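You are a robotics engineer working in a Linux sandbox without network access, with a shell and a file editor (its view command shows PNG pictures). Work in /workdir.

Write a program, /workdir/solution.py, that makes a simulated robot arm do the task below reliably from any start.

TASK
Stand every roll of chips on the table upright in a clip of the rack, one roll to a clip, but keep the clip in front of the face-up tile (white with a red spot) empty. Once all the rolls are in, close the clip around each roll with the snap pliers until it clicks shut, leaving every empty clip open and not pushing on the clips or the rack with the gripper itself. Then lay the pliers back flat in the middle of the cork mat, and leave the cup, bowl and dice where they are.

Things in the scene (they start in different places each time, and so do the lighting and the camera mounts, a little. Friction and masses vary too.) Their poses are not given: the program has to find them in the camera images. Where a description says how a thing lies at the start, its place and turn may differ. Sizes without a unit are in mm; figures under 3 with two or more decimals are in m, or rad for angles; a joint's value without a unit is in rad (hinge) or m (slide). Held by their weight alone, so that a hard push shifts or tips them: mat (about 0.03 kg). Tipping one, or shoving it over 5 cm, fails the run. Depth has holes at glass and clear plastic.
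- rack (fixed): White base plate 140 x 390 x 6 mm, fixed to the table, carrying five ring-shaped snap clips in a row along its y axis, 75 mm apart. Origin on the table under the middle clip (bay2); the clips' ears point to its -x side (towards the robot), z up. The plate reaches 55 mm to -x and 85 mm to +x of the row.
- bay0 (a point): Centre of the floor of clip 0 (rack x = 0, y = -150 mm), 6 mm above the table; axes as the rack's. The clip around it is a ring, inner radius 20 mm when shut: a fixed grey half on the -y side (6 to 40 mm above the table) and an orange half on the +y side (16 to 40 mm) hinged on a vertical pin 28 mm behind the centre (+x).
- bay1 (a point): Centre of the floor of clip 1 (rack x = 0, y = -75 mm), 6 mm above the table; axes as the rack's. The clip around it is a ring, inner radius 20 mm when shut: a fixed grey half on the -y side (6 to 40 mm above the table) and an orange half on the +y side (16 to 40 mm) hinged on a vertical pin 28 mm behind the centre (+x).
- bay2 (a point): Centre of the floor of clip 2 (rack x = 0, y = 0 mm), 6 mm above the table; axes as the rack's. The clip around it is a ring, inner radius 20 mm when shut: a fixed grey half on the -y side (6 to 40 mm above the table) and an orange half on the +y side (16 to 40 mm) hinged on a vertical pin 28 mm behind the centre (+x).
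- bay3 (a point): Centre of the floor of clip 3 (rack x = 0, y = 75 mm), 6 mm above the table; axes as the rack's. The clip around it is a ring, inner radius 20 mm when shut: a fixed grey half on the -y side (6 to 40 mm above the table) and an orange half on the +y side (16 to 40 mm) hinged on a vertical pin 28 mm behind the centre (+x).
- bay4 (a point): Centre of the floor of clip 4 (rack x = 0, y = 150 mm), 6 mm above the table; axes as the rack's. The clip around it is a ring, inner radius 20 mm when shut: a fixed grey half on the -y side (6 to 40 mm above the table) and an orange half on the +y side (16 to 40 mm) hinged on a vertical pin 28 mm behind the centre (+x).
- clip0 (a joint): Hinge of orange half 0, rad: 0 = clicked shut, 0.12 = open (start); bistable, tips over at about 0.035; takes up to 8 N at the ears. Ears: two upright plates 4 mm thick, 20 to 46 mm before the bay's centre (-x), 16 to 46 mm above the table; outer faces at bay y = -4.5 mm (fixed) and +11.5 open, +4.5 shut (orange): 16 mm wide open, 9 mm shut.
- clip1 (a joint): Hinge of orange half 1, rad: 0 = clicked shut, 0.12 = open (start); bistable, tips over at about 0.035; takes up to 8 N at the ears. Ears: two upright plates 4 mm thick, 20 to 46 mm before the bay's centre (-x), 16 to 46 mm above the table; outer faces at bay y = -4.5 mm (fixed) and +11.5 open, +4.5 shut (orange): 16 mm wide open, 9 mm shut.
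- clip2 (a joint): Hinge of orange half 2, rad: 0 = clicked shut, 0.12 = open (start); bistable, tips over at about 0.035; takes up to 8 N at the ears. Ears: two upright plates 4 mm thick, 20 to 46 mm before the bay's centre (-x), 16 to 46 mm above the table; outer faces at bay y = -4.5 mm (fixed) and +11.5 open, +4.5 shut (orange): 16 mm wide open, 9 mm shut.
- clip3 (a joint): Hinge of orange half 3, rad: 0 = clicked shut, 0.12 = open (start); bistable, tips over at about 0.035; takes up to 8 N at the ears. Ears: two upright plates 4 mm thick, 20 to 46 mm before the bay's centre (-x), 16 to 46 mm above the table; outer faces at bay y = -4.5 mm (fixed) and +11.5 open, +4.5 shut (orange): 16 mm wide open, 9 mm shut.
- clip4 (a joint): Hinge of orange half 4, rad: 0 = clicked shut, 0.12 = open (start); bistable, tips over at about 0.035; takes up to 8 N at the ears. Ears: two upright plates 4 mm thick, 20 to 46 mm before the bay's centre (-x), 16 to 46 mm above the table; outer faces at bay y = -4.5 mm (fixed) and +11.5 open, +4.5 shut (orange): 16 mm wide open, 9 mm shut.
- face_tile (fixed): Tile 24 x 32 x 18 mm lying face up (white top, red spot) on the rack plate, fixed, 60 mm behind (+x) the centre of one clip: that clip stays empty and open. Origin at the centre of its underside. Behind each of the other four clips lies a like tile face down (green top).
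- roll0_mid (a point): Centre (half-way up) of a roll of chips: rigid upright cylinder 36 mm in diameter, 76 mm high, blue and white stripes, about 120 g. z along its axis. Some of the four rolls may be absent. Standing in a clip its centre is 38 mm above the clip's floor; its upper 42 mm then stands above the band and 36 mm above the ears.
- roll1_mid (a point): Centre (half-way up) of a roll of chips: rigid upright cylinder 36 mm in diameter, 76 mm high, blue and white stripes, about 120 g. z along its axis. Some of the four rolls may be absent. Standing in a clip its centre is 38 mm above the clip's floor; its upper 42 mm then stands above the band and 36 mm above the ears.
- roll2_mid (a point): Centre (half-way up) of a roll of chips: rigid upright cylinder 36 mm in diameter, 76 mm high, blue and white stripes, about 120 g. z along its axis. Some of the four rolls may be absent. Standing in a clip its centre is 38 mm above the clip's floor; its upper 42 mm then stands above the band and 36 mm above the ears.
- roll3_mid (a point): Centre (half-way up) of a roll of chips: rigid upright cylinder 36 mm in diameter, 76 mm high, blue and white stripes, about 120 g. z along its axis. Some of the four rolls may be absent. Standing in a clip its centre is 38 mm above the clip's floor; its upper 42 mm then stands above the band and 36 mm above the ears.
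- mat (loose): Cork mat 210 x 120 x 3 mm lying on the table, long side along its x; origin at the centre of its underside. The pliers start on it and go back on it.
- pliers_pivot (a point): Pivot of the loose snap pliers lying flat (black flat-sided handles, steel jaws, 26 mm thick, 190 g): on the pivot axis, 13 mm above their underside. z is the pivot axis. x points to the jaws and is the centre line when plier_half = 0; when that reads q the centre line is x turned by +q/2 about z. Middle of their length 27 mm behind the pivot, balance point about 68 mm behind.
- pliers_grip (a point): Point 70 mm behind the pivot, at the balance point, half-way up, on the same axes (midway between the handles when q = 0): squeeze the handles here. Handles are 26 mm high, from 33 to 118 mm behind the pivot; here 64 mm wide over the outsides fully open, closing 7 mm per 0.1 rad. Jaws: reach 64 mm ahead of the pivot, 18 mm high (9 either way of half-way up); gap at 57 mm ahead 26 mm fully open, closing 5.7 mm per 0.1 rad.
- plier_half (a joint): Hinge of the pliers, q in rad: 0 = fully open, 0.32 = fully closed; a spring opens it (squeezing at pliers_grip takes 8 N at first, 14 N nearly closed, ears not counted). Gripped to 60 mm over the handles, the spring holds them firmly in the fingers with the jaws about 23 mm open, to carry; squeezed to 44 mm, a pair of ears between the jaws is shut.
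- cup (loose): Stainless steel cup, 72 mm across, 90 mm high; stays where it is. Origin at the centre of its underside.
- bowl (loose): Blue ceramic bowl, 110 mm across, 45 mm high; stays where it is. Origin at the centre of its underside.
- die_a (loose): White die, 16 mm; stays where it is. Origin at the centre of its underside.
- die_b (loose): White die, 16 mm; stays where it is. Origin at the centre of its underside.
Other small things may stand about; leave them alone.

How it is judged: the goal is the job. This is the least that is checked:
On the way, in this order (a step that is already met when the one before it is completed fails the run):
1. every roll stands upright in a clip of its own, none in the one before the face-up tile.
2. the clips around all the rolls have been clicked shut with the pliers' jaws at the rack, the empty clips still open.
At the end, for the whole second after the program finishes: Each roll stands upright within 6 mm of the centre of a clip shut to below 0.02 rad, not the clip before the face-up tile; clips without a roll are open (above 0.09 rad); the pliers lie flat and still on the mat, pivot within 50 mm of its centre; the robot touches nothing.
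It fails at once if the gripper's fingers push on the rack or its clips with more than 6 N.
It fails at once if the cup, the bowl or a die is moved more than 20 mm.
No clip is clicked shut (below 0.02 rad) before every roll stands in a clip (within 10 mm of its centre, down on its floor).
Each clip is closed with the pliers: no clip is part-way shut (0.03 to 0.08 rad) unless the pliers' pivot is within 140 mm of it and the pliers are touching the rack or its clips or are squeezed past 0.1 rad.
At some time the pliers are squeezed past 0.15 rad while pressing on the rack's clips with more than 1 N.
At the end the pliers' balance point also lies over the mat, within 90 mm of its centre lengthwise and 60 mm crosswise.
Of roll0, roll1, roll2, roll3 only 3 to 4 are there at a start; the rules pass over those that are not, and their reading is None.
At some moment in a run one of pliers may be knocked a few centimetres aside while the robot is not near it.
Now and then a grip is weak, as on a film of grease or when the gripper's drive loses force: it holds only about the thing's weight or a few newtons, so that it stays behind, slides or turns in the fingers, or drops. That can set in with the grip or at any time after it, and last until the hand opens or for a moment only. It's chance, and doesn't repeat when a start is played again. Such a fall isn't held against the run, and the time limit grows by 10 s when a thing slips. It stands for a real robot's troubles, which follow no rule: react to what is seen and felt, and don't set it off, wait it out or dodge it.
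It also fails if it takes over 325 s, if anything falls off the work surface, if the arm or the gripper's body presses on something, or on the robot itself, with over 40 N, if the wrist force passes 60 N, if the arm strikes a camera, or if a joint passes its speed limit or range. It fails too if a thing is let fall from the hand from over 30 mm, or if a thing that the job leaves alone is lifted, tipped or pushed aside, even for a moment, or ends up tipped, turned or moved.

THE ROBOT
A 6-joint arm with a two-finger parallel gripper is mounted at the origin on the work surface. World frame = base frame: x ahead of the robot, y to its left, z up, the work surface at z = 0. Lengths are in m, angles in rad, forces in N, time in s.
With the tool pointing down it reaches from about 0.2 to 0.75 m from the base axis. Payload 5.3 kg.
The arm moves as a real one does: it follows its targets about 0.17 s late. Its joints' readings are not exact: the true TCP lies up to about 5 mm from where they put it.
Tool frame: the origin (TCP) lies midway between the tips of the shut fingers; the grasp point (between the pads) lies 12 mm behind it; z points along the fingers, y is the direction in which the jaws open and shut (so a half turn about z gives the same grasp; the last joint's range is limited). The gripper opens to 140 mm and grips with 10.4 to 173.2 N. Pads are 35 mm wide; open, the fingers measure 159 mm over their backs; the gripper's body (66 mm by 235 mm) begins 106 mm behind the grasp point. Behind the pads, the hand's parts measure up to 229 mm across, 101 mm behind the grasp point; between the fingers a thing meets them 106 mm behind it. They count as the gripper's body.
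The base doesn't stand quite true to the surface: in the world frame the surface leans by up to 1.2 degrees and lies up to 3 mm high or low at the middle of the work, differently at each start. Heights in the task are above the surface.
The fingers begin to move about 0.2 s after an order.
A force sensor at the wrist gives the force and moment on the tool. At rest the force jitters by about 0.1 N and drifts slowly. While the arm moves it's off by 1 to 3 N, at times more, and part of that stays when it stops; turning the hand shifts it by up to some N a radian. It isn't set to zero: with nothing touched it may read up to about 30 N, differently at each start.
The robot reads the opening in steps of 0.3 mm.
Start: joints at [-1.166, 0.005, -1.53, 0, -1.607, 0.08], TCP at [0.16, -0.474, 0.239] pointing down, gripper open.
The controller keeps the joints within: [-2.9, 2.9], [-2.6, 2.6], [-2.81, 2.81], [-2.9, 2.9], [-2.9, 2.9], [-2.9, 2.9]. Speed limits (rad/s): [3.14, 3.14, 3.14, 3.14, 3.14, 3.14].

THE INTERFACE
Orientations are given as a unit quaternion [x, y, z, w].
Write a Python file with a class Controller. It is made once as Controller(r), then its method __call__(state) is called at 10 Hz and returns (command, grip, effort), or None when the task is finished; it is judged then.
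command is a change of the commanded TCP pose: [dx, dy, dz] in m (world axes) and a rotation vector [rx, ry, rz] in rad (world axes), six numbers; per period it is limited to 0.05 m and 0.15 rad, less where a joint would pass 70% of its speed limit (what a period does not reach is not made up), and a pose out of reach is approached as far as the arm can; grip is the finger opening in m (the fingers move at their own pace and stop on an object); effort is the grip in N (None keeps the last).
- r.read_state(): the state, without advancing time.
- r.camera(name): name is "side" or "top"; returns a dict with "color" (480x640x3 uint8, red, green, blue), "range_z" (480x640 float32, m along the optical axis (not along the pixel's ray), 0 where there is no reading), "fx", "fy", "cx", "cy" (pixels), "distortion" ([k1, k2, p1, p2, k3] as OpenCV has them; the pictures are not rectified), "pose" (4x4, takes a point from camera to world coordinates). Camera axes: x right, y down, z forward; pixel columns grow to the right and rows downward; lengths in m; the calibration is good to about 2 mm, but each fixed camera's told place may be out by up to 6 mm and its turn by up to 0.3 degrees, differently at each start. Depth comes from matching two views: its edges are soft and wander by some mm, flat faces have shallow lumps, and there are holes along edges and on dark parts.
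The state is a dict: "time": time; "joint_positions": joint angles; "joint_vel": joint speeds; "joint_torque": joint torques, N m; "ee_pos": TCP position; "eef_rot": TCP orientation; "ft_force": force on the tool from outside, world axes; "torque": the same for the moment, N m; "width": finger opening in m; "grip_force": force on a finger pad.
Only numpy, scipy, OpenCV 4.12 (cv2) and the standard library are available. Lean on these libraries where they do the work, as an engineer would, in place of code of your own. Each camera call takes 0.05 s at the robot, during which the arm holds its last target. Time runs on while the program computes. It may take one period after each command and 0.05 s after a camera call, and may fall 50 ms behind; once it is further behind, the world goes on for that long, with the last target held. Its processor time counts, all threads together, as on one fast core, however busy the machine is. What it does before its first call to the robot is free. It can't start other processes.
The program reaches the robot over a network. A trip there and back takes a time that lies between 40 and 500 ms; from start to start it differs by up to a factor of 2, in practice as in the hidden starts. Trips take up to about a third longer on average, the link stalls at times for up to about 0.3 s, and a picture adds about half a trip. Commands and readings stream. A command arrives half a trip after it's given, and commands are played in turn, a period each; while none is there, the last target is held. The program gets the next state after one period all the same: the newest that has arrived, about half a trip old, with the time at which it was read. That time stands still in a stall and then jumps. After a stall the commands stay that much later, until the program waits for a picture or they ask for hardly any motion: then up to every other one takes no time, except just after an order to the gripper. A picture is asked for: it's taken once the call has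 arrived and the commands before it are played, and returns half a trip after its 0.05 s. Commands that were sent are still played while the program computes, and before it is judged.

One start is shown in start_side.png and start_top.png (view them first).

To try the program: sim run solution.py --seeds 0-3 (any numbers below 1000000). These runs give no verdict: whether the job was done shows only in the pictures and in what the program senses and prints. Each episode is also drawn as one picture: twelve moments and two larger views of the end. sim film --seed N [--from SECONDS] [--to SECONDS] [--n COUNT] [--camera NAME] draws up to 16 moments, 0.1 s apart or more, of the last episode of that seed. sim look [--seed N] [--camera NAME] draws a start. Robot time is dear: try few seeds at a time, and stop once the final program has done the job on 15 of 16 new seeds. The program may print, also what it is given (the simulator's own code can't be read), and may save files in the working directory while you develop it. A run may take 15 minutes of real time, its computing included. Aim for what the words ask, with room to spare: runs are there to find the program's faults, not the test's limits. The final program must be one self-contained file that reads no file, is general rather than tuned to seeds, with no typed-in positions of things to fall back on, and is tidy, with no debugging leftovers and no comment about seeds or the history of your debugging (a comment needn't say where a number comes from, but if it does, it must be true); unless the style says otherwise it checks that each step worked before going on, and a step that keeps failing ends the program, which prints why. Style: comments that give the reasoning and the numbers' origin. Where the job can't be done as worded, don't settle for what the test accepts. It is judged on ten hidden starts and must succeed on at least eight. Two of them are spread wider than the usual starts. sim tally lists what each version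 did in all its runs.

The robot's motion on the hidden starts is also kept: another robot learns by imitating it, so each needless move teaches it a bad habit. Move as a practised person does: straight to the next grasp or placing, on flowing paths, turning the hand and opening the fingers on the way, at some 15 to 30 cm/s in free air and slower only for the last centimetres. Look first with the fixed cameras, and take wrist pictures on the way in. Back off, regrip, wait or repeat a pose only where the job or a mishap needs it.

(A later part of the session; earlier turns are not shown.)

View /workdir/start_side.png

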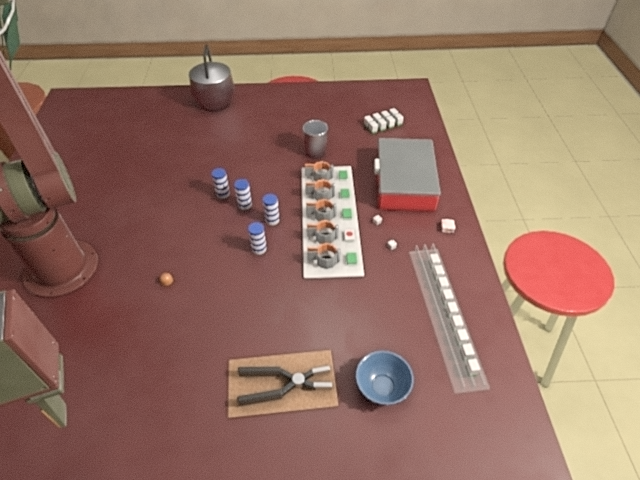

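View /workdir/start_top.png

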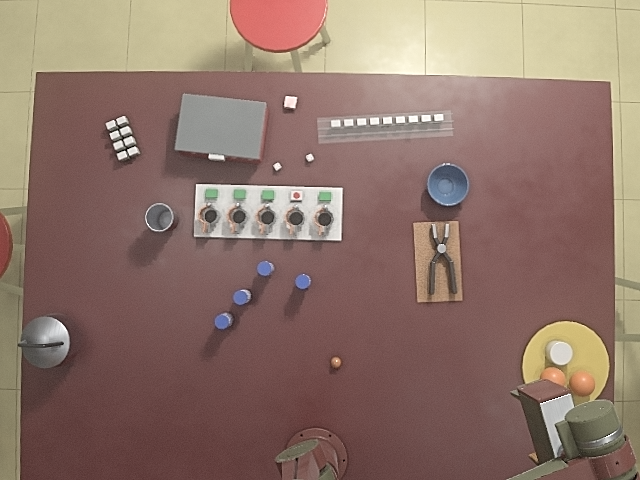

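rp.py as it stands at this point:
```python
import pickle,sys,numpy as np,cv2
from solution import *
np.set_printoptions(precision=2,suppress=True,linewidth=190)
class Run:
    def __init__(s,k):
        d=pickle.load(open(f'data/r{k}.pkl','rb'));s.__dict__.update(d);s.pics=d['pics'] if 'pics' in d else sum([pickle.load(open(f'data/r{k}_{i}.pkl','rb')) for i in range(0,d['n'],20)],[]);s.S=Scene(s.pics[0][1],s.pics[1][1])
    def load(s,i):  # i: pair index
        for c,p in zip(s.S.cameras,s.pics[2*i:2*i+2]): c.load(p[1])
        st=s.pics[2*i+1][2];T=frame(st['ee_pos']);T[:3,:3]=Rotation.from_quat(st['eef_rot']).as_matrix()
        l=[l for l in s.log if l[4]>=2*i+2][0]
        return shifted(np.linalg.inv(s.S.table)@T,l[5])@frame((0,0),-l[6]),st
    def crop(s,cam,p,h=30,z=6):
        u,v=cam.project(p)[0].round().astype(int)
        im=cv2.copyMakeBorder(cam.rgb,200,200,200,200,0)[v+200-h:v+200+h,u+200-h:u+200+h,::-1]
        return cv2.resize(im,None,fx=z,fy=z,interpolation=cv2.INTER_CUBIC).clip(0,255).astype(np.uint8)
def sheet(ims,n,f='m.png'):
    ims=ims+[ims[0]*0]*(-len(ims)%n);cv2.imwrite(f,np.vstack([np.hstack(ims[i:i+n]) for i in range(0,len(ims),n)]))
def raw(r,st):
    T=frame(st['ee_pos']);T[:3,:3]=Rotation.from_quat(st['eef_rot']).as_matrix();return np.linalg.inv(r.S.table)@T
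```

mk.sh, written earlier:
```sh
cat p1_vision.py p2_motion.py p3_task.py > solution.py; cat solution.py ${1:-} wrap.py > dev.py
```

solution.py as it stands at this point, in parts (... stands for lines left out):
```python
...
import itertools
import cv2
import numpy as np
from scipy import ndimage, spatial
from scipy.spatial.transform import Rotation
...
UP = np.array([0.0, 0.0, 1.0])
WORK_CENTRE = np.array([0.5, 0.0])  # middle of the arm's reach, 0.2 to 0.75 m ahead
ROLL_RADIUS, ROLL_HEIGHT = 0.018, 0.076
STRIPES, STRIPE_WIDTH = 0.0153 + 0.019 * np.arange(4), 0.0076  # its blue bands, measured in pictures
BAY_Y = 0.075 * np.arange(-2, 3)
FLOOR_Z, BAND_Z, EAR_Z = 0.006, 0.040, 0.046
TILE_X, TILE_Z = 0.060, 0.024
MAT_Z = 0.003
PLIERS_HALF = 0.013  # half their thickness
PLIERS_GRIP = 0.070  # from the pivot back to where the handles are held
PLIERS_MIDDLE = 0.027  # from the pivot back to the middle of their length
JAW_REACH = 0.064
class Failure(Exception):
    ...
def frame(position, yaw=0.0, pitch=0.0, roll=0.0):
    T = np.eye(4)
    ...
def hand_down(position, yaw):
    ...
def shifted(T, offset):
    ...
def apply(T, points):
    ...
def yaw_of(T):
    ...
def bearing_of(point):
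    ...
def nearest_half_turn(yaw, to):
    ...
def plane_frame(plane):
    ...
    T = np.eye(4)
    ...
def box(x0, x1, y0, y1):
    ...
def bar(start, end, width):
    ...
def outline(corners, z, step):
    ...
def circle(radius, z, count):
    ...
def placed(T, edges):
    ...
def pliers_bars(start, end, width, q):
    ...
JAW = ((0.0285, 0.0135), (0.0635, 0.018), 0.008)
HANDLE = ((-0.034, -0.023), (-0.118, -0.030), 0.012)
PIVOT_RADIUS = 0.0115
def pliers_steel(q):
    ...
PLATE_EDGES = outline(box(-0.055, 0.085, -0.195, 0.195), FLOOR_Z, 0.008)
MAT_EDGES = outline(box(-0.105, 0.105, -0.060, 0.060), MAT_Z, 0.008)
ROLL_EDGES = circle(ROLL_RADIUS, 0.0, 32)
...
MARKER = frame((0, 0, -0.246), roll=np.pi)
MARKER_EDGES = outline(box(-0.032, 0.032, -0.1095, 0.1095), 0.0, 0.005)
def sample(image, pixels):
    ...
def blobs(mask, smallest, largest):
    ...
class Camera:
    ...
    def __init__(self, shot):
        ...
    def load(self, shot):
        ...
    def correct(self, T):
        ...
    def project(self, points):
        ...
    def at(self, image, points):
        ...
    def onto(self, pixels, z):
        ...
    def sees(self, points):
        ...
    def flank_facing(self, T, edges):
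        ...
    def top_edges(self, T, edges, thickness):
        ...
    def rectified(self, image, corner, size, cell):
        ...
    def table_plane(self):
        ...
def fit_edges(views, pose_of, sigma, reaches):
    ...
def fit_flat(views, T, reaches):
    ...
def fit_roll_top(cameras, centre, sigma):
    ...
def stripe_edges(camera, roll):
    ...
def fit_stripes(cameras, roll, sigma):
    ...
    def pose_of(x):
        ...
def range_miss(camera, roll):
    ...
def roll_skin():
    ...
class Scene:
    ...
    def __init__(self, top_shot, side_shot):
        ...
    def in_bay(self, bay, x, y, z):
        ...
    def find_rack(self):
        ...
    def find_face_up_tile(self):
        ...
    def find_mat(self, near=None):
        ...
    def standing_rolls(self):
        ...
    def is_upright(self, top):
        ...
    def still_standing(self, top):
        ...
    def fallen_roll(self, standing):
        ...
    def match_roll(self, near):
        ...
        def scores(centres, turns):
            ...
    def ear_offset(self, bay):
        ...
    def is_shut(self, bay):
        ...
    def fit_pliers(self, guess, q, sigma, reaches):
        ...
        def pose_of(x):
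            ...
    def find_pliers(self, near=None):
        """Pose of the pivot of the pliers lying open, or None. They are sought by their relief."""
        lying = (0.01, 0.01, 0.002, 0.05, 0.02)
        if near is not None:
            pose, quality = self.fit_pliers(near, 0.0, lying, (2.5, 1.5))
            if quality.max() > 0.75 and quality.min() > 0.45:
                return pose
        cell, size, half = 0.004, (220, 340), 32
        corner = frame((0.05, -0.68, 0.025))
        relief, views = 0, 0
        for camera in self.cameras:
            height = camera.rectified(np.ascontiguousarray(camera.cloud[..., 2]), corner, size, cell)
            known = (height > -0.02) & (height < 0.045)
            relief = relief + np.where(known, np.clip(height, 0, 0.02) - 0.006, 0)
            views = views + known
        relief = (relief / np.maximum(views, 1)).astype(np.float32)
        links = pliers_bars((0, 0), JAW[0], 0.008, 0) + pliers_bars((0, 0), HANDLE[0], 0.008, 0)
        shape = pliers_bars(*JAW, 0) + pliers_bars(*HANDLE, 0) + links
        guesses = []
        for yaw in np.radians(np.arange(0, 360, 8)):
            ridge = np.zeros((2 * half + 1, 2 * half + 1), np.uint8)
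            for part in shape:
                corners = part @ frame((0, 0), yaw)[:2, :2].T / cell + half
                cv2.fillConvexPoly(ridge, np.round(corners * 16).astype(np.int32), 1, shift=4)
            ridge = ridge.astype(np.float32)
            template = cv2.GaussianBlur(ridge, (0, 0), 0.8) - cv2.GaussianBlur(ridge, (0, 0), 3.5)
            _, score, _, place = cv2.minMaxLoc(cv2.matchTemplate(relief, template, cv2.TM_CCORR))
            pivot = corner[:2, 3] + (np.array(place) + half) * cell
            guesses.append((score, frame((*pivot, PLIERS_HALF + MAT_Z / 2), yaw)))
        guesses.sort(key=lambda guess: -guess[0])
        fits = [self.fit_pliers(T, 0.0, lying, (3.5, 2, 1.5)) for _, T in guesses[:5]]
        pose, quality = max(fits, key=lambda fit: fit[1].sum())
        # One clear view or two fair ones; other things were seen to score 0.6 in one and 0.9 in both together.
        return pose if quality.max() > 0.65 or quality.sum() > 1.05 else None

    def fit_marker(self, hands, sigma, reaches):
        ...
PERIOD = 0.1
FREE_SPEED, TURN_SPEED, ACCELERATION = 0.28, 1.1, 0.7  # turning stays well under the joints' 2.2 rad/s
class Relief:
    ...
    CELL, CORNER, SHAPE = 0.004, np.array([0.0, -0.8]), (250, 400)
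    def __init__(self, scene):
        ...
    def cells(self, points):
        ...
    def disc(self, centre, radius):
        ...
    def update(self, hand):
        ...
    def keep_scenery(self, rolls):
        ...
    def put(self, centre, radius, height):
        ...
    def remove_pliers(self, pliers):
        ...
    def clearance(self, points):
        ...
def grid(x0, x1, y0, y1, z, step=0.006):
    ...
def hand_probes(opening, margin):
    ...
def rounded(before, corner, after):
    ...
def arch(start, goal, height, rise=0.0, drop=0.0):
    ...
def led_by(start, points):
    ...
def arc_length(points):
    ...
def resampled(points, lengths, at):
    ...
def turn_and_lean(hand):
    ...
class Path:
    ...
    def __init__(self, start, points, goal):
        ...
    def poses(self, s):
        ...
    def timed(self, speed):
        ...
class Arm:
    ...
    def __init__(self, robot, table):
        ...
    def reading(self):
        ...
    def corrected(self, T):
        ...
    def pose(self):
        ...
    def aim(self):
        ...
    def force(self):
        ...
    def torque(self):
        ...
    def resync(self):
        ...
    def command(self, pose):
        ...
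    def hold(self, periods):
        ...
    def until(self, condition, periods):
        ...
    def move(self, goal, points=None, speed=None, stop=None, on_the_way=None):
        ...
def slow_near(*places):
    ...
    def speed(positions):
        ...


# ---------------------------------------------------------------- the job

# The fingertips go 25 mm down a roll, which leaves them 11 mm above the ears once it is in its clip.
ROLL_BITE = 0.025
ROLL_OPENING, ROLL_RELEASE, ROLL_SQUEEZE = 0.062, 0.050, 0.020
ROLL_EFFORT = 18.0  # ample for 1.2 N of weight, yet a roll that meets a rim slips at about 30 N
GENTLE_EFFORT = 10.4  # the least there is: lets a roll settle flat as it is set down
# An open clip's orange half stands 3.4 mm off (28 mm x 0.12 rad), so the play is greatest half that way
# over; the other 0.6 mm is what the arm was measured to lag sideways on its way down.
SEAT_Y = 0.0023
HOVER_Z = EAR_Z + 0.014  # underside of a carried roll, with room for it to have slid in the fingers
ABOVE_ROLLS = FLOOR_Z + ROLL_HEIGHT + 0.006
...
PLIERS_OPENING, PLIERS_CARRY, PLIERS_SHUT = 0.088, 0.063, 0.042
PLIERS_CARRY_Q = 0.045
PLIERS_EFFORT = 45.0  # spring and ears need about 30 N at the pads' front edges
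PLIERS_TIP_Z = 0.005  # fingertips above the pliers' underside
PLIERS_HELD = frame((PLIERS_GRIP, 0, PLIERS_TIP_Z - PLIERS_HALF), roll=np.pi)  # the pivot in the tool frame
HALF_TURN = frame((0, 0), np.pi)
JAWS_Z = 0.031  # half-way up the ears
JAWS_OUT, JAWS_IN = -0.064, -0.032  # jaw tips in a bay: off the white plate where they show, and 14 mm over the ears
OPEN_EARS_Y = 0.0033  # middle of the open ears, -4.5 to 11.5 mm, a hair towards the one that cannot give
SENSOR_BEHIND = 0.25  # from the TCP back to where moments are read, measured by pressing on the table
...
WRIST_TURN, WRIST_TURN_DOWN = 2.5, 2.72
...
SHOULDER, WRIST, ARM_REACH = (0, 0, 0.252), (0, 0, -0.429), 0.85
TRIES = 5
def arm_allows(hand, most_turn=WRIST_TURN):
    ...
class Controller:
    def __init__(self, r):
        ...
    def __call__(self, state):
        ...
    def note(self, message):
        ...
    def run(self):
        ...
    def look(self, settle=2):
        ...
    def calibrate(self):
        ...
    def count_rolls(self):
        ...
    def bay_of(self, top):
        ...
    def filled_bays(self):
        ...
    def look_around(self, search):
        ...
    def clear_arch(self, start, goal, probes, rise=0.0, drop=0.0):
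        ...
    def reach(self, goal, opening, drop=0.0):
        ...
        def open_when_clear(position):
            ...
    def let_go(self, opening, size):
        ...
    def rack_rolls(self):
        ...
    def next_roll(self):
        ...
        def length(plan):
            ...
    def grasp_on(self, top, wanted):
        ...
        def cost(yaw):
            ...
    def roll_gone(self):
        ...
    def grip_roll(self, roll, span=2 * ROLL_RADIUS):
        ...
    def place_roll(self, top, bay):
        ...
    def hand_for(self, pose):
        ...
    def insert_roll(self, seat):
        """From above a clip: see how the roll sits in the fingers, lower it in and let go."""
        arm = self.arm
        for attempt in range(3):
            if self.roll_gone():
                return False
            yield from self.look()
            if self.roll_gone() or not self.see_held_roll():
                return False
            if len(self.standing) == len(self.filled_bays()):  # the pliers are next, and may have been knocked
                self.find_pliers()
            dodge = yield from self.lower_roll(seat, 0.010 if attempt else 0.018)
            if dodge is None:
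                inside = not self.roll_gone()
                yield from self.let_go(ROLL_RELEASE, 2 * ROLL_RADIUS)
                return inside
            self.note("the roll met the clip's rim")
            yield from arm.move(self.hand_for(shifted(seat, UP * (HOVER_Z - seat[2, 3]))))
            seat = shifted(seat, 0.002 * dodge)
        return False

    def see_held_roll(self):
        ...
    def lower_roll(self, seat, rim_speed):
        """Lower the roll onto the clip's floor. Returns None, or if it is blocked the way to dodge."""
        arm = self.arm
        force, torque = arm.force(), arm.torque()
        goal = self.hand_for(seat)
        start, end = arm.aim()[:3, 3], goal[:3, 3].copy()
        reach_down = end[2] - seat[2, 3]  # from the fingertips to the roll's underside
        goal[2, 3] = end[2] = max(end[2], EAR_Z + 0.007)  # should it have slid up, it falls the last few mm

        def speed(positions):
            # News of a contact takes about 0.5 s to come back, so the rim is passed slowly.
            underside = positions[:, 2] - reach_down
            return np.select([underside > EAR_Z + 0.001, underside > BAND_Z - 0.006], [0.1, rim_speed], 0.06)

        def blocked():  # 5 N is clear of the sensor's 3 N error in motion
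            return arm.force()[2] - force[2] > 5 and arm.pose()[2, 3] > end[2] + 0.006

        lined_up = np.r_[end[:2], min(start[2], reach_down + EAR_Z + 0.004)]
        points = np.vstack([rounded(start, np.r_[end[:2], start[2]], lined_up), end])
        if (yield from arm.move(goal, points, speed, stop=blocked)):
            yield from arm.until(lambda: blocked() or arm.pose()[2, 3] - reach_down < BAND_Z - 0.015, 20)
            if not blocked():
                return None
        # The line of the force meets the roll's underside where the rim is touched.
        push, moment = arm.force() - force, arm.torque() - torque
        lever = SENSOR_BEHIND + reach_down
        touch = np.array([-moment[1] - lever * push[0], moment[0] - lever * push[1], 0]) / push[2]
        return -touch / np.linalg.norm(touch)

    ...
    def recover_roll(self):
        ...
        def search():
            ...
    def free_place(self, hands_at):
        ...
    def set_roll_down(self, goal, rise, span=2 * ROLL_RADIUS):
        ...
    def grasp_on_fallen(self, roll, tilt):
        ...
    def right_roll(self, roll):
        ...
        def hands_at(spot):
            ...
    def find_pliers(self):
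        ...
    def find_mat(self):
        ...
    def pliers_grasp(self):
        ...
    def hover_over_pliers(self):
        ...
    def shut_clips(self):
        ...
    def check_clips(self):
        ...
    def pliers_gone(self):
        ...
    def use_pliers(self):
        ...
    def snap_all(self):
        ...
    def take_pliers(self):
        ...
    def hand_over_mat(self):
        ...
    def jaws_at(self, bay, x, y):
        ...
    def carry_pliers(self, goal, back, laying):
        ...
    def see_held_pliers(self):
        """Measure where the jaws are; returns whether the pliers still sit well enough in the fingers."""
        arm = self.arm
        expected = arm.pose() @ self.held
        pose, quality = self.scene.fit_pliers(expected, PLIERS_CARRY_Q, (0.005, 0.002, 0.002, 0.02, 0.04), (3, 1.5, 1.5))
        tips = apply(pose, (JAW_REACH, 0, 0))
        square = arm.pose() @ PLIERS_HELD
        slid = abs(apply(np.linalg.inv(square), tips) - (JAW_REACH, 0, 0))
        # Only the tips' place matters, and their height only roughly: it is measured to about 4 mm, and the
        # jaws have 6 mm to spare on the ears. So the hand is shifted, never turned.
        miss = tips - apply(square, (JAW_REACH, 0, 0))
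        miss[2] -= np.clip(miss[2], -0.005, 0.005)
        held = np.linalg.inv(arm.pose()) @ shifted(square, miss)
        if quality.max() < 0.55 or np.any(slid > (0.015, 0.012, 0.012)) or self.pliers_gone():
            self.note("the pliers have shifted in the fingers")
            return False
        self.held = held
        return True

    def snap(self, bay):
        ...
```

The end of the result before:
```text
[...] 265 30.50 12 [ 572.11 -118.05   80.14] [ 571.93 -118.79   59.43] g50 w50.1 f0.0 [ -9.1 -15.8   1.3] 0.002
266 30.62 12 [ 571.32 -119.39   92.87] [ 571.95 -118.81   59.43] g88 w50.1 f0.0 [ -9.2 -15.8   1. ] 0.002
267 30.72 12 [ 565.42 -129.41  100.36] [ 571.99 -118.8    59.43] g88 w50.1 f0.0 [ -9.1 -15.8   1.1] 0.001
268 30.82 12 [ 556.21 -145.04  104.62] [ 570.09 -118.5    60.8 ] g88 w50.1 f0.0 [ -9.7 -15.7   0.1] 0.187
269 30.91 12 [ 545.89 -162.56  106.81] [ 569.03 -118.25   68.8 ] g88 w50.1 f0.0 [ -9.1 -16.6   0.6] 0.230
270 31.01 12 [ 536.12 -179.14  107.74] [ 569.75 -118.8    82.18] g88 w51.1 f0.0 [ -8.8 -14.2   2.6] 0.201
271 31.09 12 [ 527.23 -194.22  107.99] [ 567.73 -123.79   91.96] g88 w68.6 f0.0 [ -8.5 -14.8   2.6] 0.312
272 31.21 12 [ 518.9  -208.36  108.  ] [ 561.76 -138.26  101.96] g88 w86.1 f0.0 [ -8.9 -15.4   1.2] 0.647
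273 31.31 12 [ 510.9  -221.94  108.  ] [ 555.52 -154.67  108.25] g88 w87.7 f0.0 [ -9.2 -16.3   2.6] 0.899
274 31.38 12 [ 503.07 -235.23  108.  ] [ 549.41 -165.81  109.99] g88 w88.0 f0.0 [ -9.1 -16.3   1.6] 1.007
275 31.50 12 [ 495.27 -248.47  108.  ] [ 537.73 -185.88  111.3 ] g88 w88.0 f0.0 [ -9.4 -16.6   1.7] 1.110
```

```bash
cd /workdir && python3 - <<'E'
s=open('p3_task.py').read()
def rep(a,b):
    global s
    assert s.count(a)==1,a
    s=s.replace(a,b)
rep('''        lined_up = np.r_[end[:2], min(start[2], reach_down + EAR_Z + 0.004)]
''','''        def ease_when_inside(position):  # a roll that has slid unseen meets the floor early, and must then give
            if position[2] - reach_down < BAND_Z - 0.012:
                arm.effort = GENTLE_EFFORT

        lined_up = np.r_[end[:2], min(start[2], reach_down + EAR_Z + 0.004)]
''')
rep('''speed, stop=blocked)):''','''speed, stop=blocked, on_the_way=ease_when_inside)):''')
rep('''            self.note("the roll met the clip's rim")
''','''            self.note("the roll met the clip's rim")
            arm.effort = ROLL_EFFORT
''')
rep('''yet a roll that meets a rim slips at about 30 N''','''yet a roll that meets a rim slips at 30 to 40 N''')
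open('p3_task.py','w').write(s)
E
sh mk.sh; python3 - <<'E'
import ast,re
src=open('/workdir/solution.py').read();t=ast.parse(src)
names=[n.name for n in ast.walk(t) if isinstance(n,(ast.FunctionDef,ast.ClassDef))]+[n.id for n in ast.walk(t) if isinstance(n,ast.Name) and isinstance(n.ctx,ast.Store)]+[n.attr for n in ast.walk(t) if isinstance(n,ast.Attribute) and isinstance(n.ctx,ast.Store)]
print([n for n in set(names) if len(re.findall(r'\b'+n+r'\b',src))<2])
for f in ast.walk(t):
    if isinstance(f,ast.FunctionDef):
        st={n.id for n in ast.walk(f) if isinstance(n,ast.Name) and isinstance(n.ctx,ast.Store)}|{a.arg for a in f.args.args};ld={n.id for n in ast.walk(f) if isinstance(n,ast.Name) and isinstance(n.ctx,ast.Load)}
        if st-ld-{'_'}: print(f.name,st-ld)
print([(i+1,len(l)) for i,l in enumerate(src.splitlines()) if len(l)>120]); print(re.findall(r'.*(?:seed|DBG|debug).*',src))
E
```

```text
['__call__', 'Controller']
hold {'_', 'self'}
until {'_', 'self'}
[(1466, 121)]
['        # A random search over all directions that narrows on its best few; seeded, so it repeats.']
```

```bash
cd /workdir && python3 - <<'E'
s=open('p1_vision.py').read()
s=s.replace("that narrows on its best few; seeded, so it repeats.","that narrows on its best few.")
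open('p1_vision.py','w').write(s)
s=open('p3_task.py').read()
a="        pose, quality = self.scene.fit_pliers(expected, PLIERS_CARRY_Q, (0.005, 0.002, 0.002, 0.02, 0.04), (3, 1.5, 1.5))\n"
assert a in s
s=s.replace(a,"        sigma = (0.005, 0.002, 0.002, 0.02, 0.04)  # between the pads they slide lengthwise and nod most easily\n        pose, quality = self.scene.fit_pliers(expected, PLIERS_CARRY_Q, sigma, (3, 1.5, 1.5))\n")
open('p3_task.py','w').write(s)
E
sh mk.sh; awk 'length>120' solution.py; md5sum solution.py; sim run solution.py --seeds 100-103 2>&1 | cut -c1-200
```

```text
f43264af7fcedb297744286e3cd475ab  solution.py
seed 100: ran (55.59 s, 0.64 s of it while the program computed)
  peaks (forces smoothed over 0.04 s; joint_speed as a share of its limit): {'wrist_N': 12.3, 'joint_speed': 0.36}
  printed:
       0.6 s  3 rolls; clip 1 stays empty
      10.3 s  a roll stands in clip 2
      17.8 s  a roll stands in clip 3
      25.0 s  a roll stands in clip 0
      35.7 s  clip 0 is squeezed shut
      40.1 s  clip 2 is squeezed shut
      44.2 s  clip 3 is squeezed shut
    Done.
seed 101: ran (61.01 s, 0.71 s of it while the program computed)
  peaks (forces smoothed over 0.04 s; joint_speed as a share of its limit): {'wrist_N': 23.13, 'joint_speed': 0.35}
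  printed:
       0.8 s  4 rolls; clip 0 stays empty
      10.6 s  a roll stands in clip 2
      17.5 s  a roll stands in clip 3
      24.6 s  a roll stands in clip 4
      31.7 s  a roll stands in clip 1
      41.9 s  clip 1 is squeezed shut
      45.8 s  clip 2 is squeezed shut
      49.9 s  clip 3 is squeezed shut
      54.1 s  clip 4 is squeezed shut
    Done.
seed 102: ran (50.33 s, 0.42 s of it while the program computed)
  peaks (forces smoothed over 0.04 s; joint_speed as a share of its limit): {'wrist_N': 12.0, 'joint_speed': 0.37}
  printed:
       0.6 s  3 rolls; clip 4 stays empty
      10.7 s  a roll stands in clip 3
      18.2 s  a roll stands in clip 2
      24.7 s  a roll stands in clip 1
      35.4 s  clip 1 is squeezed shut
      39.6 s  clip 2 is squeezed shut
      43.7 s  clip 3 is squeezed shut
    Done.
seed 103: ran (64.56 s, 0.68 s of it while the program computed)
  peaks (forces smoothed over 0.04 s; joint_speed as a share of its limit): {'wrist_N': 11.8, 'joint_speed': 0.34}
  printed:
       0.7 s  4 rolls; clip 3 stays empty
      10.6 s  a roll stands in clip 1
      17.7 s  a roll stands in clip 4
      24.9 s  a roll stands in clip 2
      32.7 s  a roll stands in clip 0
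      45.1 s  clip 0 is squeezed shut
      49.3 s  clip 1 is squeezed shut
      53.3 s  clip 2 is squeezed shut
      57.6 s  clip 4 is squeezed shut
    Done.
seed 100 drawn, picture: /workdir/pics/film_93_100.png
seed 101 drawn, picture: /workdir/pics/film_93_101.png
seed 102 drawn, picture: /workdir/pics/film_93_102.png
seed 103 drawn, picture: /workdir/pics/film_93_103.png
4 run
```

```bash
cd /workdir && cat > ends.py <<'E'
import sys,glob,cv2,numpy as np,os
rows=[]
for s in sys.argv[1:]:
    f=max(glob.glob(f'pics/film_*_{s}.png'),key=os.path.getmtime);im=cv2.imread(f)
    a=cv2.resize(im[0:225,0:300][30:215,50:270],(476,400),interpolation=cv2.INTER_CUBIC)
    b=cv2.resize(im[800:1050,120:495],(600,400),interpolation=cv2.INTER_CUBIC)
    c=cv2.resize(im[735:1105,700:1140],(476,400),interpolation=cv2.INTER_CUBIC)
    r=np.hstack([a,b,c]);cv2.putText(r,s,(4,22),0,.8,(0,255,255),2);rows.append(r)
cv2.imwrite('m.png',np.vstack(rows))
E
python3 ends.py 100 101 102 103
```

View /workdir/m.png

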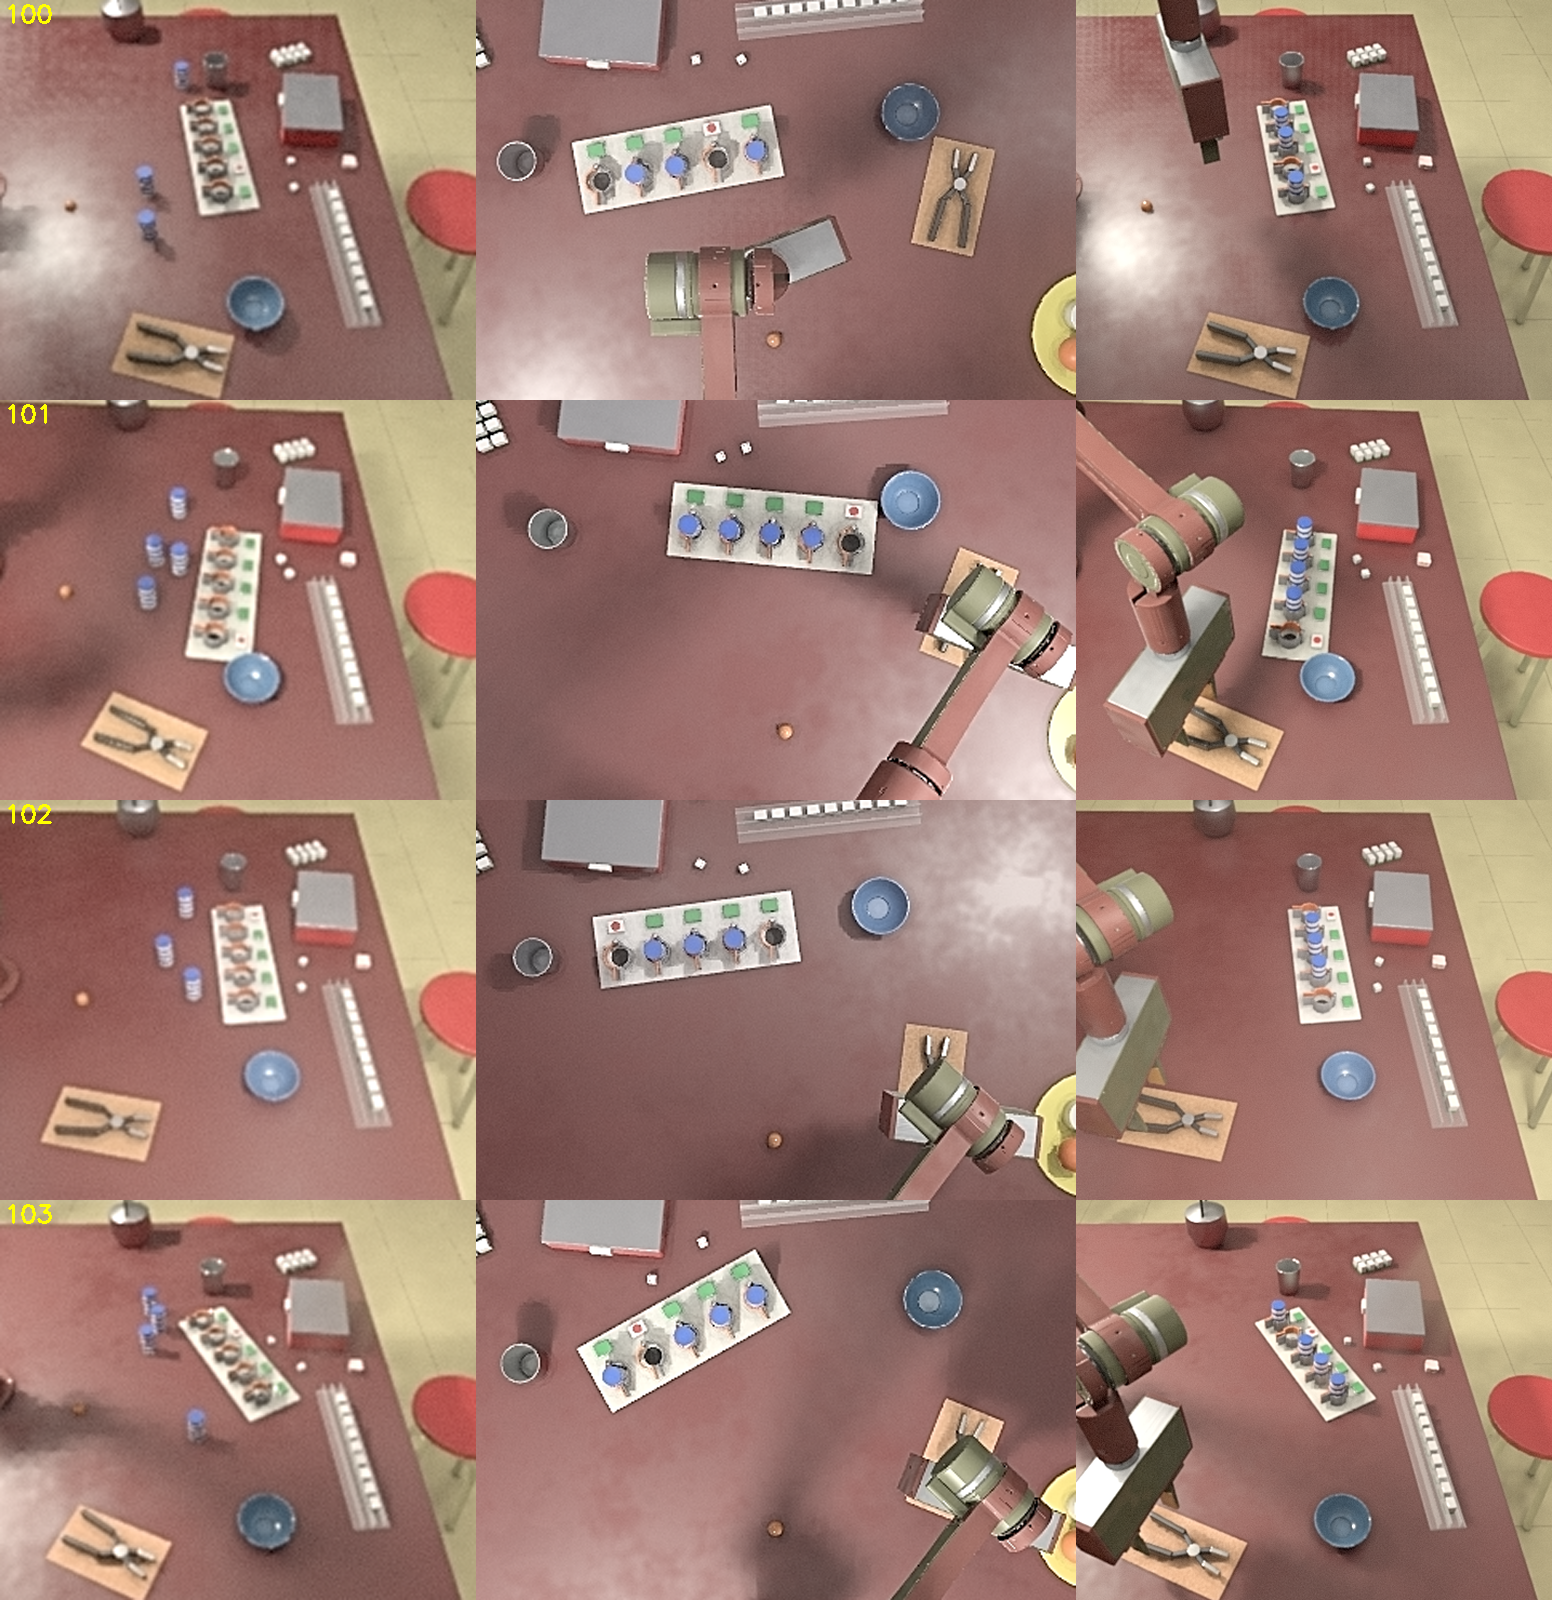

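```bash
cd /workdir && sim run dev.py --seeds 100 2>&1 | tee o.txt | cut -c1-200; cat > c5.py <<'E'
from rp import *
for k in sys.argv[1:]:
    r=Run(k);ims=[];n=len(r.pics)//2;p0=r.S.find_pliers();m=r.S.find_mat();print(k,p0[:3,3])
    for i in range(n):
        T,st=r.load(i)
        if np.linalg.norm(T[:2,3]-m[:2,3])<.12 or i==n-1:
            g=p0 if i<n/2+1 else frame((*m[:2,3],.016),nearest_half_turn(yaw_of(m),bearing_of(m[:3,3])))@frame((.027,0))
            p,q=r.S.fit_pliers(g,0,(.01,.01,.002,.05,.02),(2.5,1.5));f=r.S.find_pliers(g)
            vis=[c.sees(placed(p,pliers_steel(0))[:,0]).sum() for c in r.S.cameras]
            print(i,round(st['time'],1),q,vis,(p-g)[:3,3]*1000,f is not None)
            ims+=[r.crop(c,g[:3,3],40,4) for c in r.S.cameras]
sheet(ims,4)
E
python3 c5.py 47926 52428 $(grep saved o.txt | awk '{print $2}')
```

View /workdir/m.png

```text
seed 100: ran (51.72 s, 0.65 s of it while the program computed)
  peaks (forces smoothed over 0.04 s; joint_speed as a share of its limit): {'wrist_N': 12.39, 'joint_speed': 0.36}
  printed:
       0.7 s  3 rolls; clip 1 stays empty
      10.4 s  a roll stands in clip 2
      17.8 s  a roll stands in clip 3
      25.0 s  a roll stands in clip 0
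      35.8 s  clip 0 is squeezed shut
      40.5 s  clip 2 is squeezed shut
      44.7 s  clip 3 is squeezed shut
    Done.
    saved 53004
seed 100 drawn, picture: /workdir/pics/film_94_100.png
1 run
47926 [ 0.35 -0.35  0.01]
6 33.5 [0.   0.03] [np.int64(0), np.int64(1)] [-0.02 -0.05 -0.  ] True
7 44.0 [0.03 0.23] [np.int64(4), np.int64(26)] [-7.72 -0.61  0.29] True
12 66.8 [0.82 0.74] [np.int64(61), np.int64(72)] [-5.21 -2.26 -0.36] True
52428 [ 0.33 -0.32  0.01]
5 28.9 [0.56 0.  ] [np.int64(47), np.int64(0)] [-0.73  4.28 -0.04] True
9 51.9 [0.97 0.68] [np.int64(61), np.int64(72)] [-2.97  0.9   0.19] True
53004 [ 0.55 -0.41  0.02]
5 28.8 [0.   0.32] [np.int64(7), np.int64(72)] [5.44 2.77 0.09] True
9 50.2 [0.1  0.74] [np.int64(12), np.int64(72)] [-4.02  0.24 -0.34] True
```

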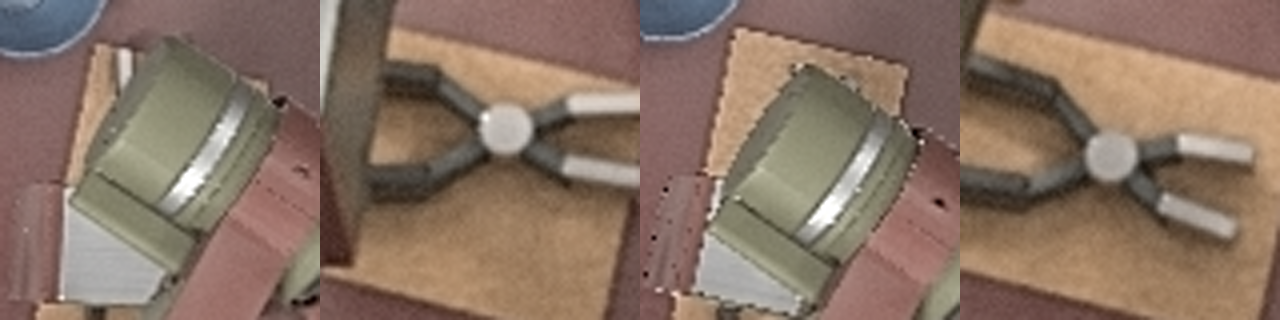

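```bash
cd /workdir && cat > c6.py <<'E'
from rp import *
rng=np.random.default_rng(1);T=[];F=[];N=[]
for s in range(20,60):
    d=pickle.load(open(f'data/s{s}.pkl','rb'));S=Scene(d['top'][0],d['side'][0]);p=S.find_pliers()
    S.top.depth=S.top.depth*0+.01
    for k in range(40):
        a=(.003 if k<10 else .02)
        g=p@frame(rng.normal(0,a,2),rng.normal(0,.02 if k<10 else .15))
        f,q=S.fit_pliers(g,0,(.01,.01,.002,.05,.02),(3.5,2,1.5))
        e=np.linalg.norm((apply(f,(-.07,0,0))-apply(p,(-.07,0,0)))[:2])
        (T if e<.005 else F).append((q[1],e*1000,s))
        if k<10:N.append(e<.005)
T=np.array(T);F=np.array(F);print(len(T),len(F),np.mean(N))
print('true',np.percentile(T[:,0],[0,1,5,10,25,50]));print('false',np.percentile(F[:,0],[50,90,99,100]));print(F[np.argsort(-F[:,0])[:15]])
print([(s,T[T[:,2]==s,0].mean().round(2)) for s in range(20,60) if T[T[:,2]==s,0].mean()<.72])
E
python3 c6.py
```

```text
570 1030 0.9975
true [0.18 0.31 0.61 0.65 0.8  0.86]
false [0.25 0.44 0.75 0.87]
[[ 0.87  7.04 26.  ]
 [ 0.85  5.16 24.  ]
 [ 0.82  5.34 41.  ]
 [ 0.8   5.34 51.  ]
 [ 0.8   5.13 54.  ]
 [ 0.79  5.22 40.  ]
 [ 0.78  7.35 41.  ]
 [ 0.78  7.81 56.  ]
 [ 0.76  7.87 57.  ]
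 [ 0.76  6.21 20.  ]
 [ 0.76  8.88 28.  ]
 [ 0.75  8.08 31.  ]
 [ 0.74  6.88 55.  ]
 [ 0.74  5.86 53.  ]
 [ 0.74 10.1  28.  ]]
[(39, np.float64(0.62)), (42, np.float64(0.63)), (46, np.float64(0.62)), (57, np.float64(0.63))]
```

```bash
cd /workdir && cat >> c6.py <<'E'
for e in (10,12,15,20): G=F[F[:,1]>e];print(e,len(G),np.sort(G[:,0])[-8:],G[np.argsort(G[:,0])[-8:],1])
E
python3 c6.py | tail -4; sed -i 's/(3.5,2,1.5))/(2.5,1.5))/' c6.py;  python3 c6.py | sed -n '1,3p;19,$p'
```

```text
10 940 [0.59 0.59 0.62 0.63 0.67 0.69 0.7  0.74] [11.05 11.45 11.19 15.61 10.37 12.48 11.37 10.1 ]
12 901 [0.52 0.52 0.52 0.53 0.53 0.54 0.63 0.69] [20.22 20.92 16.75 34.66 23.56 15.99 15.61 12.48]
15 846 [0.51 0.52 0.52 0.52 0.53 0.53 0.54 0.63] [23.58 20.22 20.92 16.75 34.66 23.56 15.99 15.61]
20 728 [0.49 0.49 0.5  0.51 0.52 0.52 0.53 0.53] [37.39 23.25 49.85 23.58 20.22 20.92 34.66 23.56]
515 1085 0.9975
true [0.09 0.21 0.61 0.66 0.8  0.86]
false [0.24 0.46 0.78 0.88]
[(39, np.float64(0.64)), (42, np.float64(0.66)), (46, np.float64(0.63)), (57, np.float64(0.64))]
10 980 [0.6  0.6  0.62 0.63 0.64 0.67 0.67 0.73] [16.33 12.13 11.02 12.83 11.12 10.83 12.71 12.22]
12 943 [0.58 0.6  0.6  0.6  0.6  0.63 0.67 0.73] [15.88 16.33 21.72 15.55 12.13 12.83 12.71 12.22]
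15 867 [0.53 0.53 0.57 0.58 0.58 0.6  0.6  0.6 ] [22.61 23.25 16.24 23.36 15.88 15.55 16.33 21.72]
20 731 [0.52 0.53 0.53 0.53 0.53 0.53 0.58 0.6 ] [21.62 20.62 21.04 29.02 22.61 23.25 23.36 21.72]
```

```bash
cd /workdir && python3 - <<'E'
s=open('p1_vision.py').read()
def rep(a,b):
    global s
    assert s.count(a)==1,a
    s=s.replace(a,b)
rep('''        if near is not None:
            pose, quality = self.fit_pliers(near, 0.0, lying, (2.5, 1.5))
            if quality.max() > 0.75 and quality.min() > 0.45:
                return pose
''','''        fits = [] if near is None else [self.fit_pliers(near, 0.0, lying, (2.5, 1.5))]
        for pose, quality in fits:
            if quality.max() > 0.75 and quality.min() > 0.45:  # clear in both views: no need to search
                return pose
''')
rep("        fits = [self.fit_pliers(T, 0.0, lying, (3.5, 2, 1.5))","        fits += [self.fit_pliers(T, 0.0, lying, (3.5, 2, 1.5))")
rep('''        # One clear view or two fair ones; other things were seen to score 0.6 in one and 0.9 in both together.
        return pose if quality.max() > 0.65 or quality.sum() > 1.05 else None''','''        # Other things were seen to score up to 0.6 in one view and 0.9 in both together. Less proof
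        # will do if the best fit of all lies just where the pliers were expected.
        expected = near is not None and np.linalg.norm((pose - near)[:2, 3]) < 0.008
        return pose if quality.max() > (0.5 if expected else 0.65) or quality.sum() > 1.05 else None''')
open('p1_vision.py','w').write(s)
E
sh mk.sh; python3 c5.py 47926 52428 53004; md5sum solution.py; sim run solution.py --seeds 104-107 2>&1 | cut -c1-200; python3 ends.py 104 105 106 107
```

View /workdir/m.png

```text
47926 [ 0.35 -0.35  0.01]
6 33.5 [0.   0.03] [np.int64(0), np.int64(1)] [-0.02 -0.05 -0.  ] True
7 44.0 [0.03 0.23] [np.int64(4), np.int64(26)] [-7.72 -0.61  0.29] True
12 66.8 [0.82 0.74] [np.int64(61), np.int64(72)] [-5.21 -2.26 -0.36] True
52428 [ 0.33 -0.32  0.01]
5 28.9 [0.56 0.  ] [np.int64(47), np.int64(0)] [-0.73  4.28 -0.04] True
9 51.9 [0.97 0.68] [np.int64(61), np.int64(72)] [-2.97  0.9   0.19] True
53004 [ 0.55 -0.41  0.02]
5 28.8 [0.   0.32] [np.int64(7), np.int64(72)] [5.44 2.77 0.09] True
9 50.2 [0.1  0.74] [np.int64(12), np.int64(72)] [-4.02  0.24 -0.34] True
cfe35e3db7ec54e9ac08cbae271e466a  solution.py
seed 104: ran (46.38 s, 0.45 s of it while the program computed)
  peaks (forces smoothed over 0.04 s; joint_speed as a share of its limit): {'wrist_N': 10.61, 'joint_speed': 0.34}
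  printed:
       0.6 s  3 rolls; clip 4 stays empty
       9.9 s  a roll stands in clip 1
      16.1 s  a roll stands in clip 2
      22.5 s  a roll stands in clip 0
      32.2 s  clip 0 is squeezed shut
      36.1 s  clip 1 is squeezed shut
      40.2 s  clip 2 is squeezed shut
    Done.
seed 105: ran (47.45 s, 0.42 s of it while the program computed)
  peaks (forces smoothed over 0.04 s; joint_speed as a share of its limit): {'wrist_N': 11.76, 'joint_speed': 0.33}
  printed:
       0.6 s  3 rolls; clip 0 stays empty
       9.9 s  a roll stands in clip 1
      16.8 s  a roll stands in clip 3
      23.4 s  a roll stands in clip 2
      33.4 s  clip 1 is squeezed shut
      37.3 s  clip 2 is squeezed shut
      41.0 s  clip 3 is squeezed shut
    Done.
seed 106: ran (63.71 s, 0.5 s of it while the program computed)
  peaks (forces smoothed over 0.04 s; joint_speed as a share of its limit): {'wrist_N': 10.33, 'joint_speed': 0.35}
  printed:
       0.8 s  4 rolls; clip 4 stays empty
      10.6 s  a roll stands in clip 1
      17.9 s  a roll stands in clip 3
      26.4 s  a roll stands in clip 2
      33.7 s  a roll stands in clip 0
      44.4 s  clip 0 is squeezed shut
      48.6 s  clip 1 is squeezed shut
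      52.9 s  clip 2 is squeezed shut
      57.0 s  clip 3 is squeezed shut
    Done.
seed 107: ran (62.14 s, 0.49 s of it while the program computed)
  peaks (forces smoothed over 0.04 s; joint_speed as a share of its limit): {'wrist_N': 9.17, 'joint_speed': 0.37}
  printed:
       0.8 s  4 rolls; clip 1 stays empty
      10.9 s  a roll stands in clip 3
      17.6 s  a roll stands in clip 4
      25.1 s  a roll stands in clip 2
      32.1 s  a roll stands in clip 0
      42.2 s  clip 0 is squeezed shut
      46.6 s  clip 2 is squeezed shut
      50.9 s  clip 3 is squeezed shut
      55.1 s  clip 4 is squeezed shut
    Done.
seed 104 drawn, picture: /workdir/pics/film_98_104.png
seed 105 drawn, picture: /workdir/pics/film_98_105.png
seed 106 drawn, picture: /workdir/pics/film_98_106.png
seed 107 drawn, picture: /workdir/pics/film_98_107.png
4 run
```

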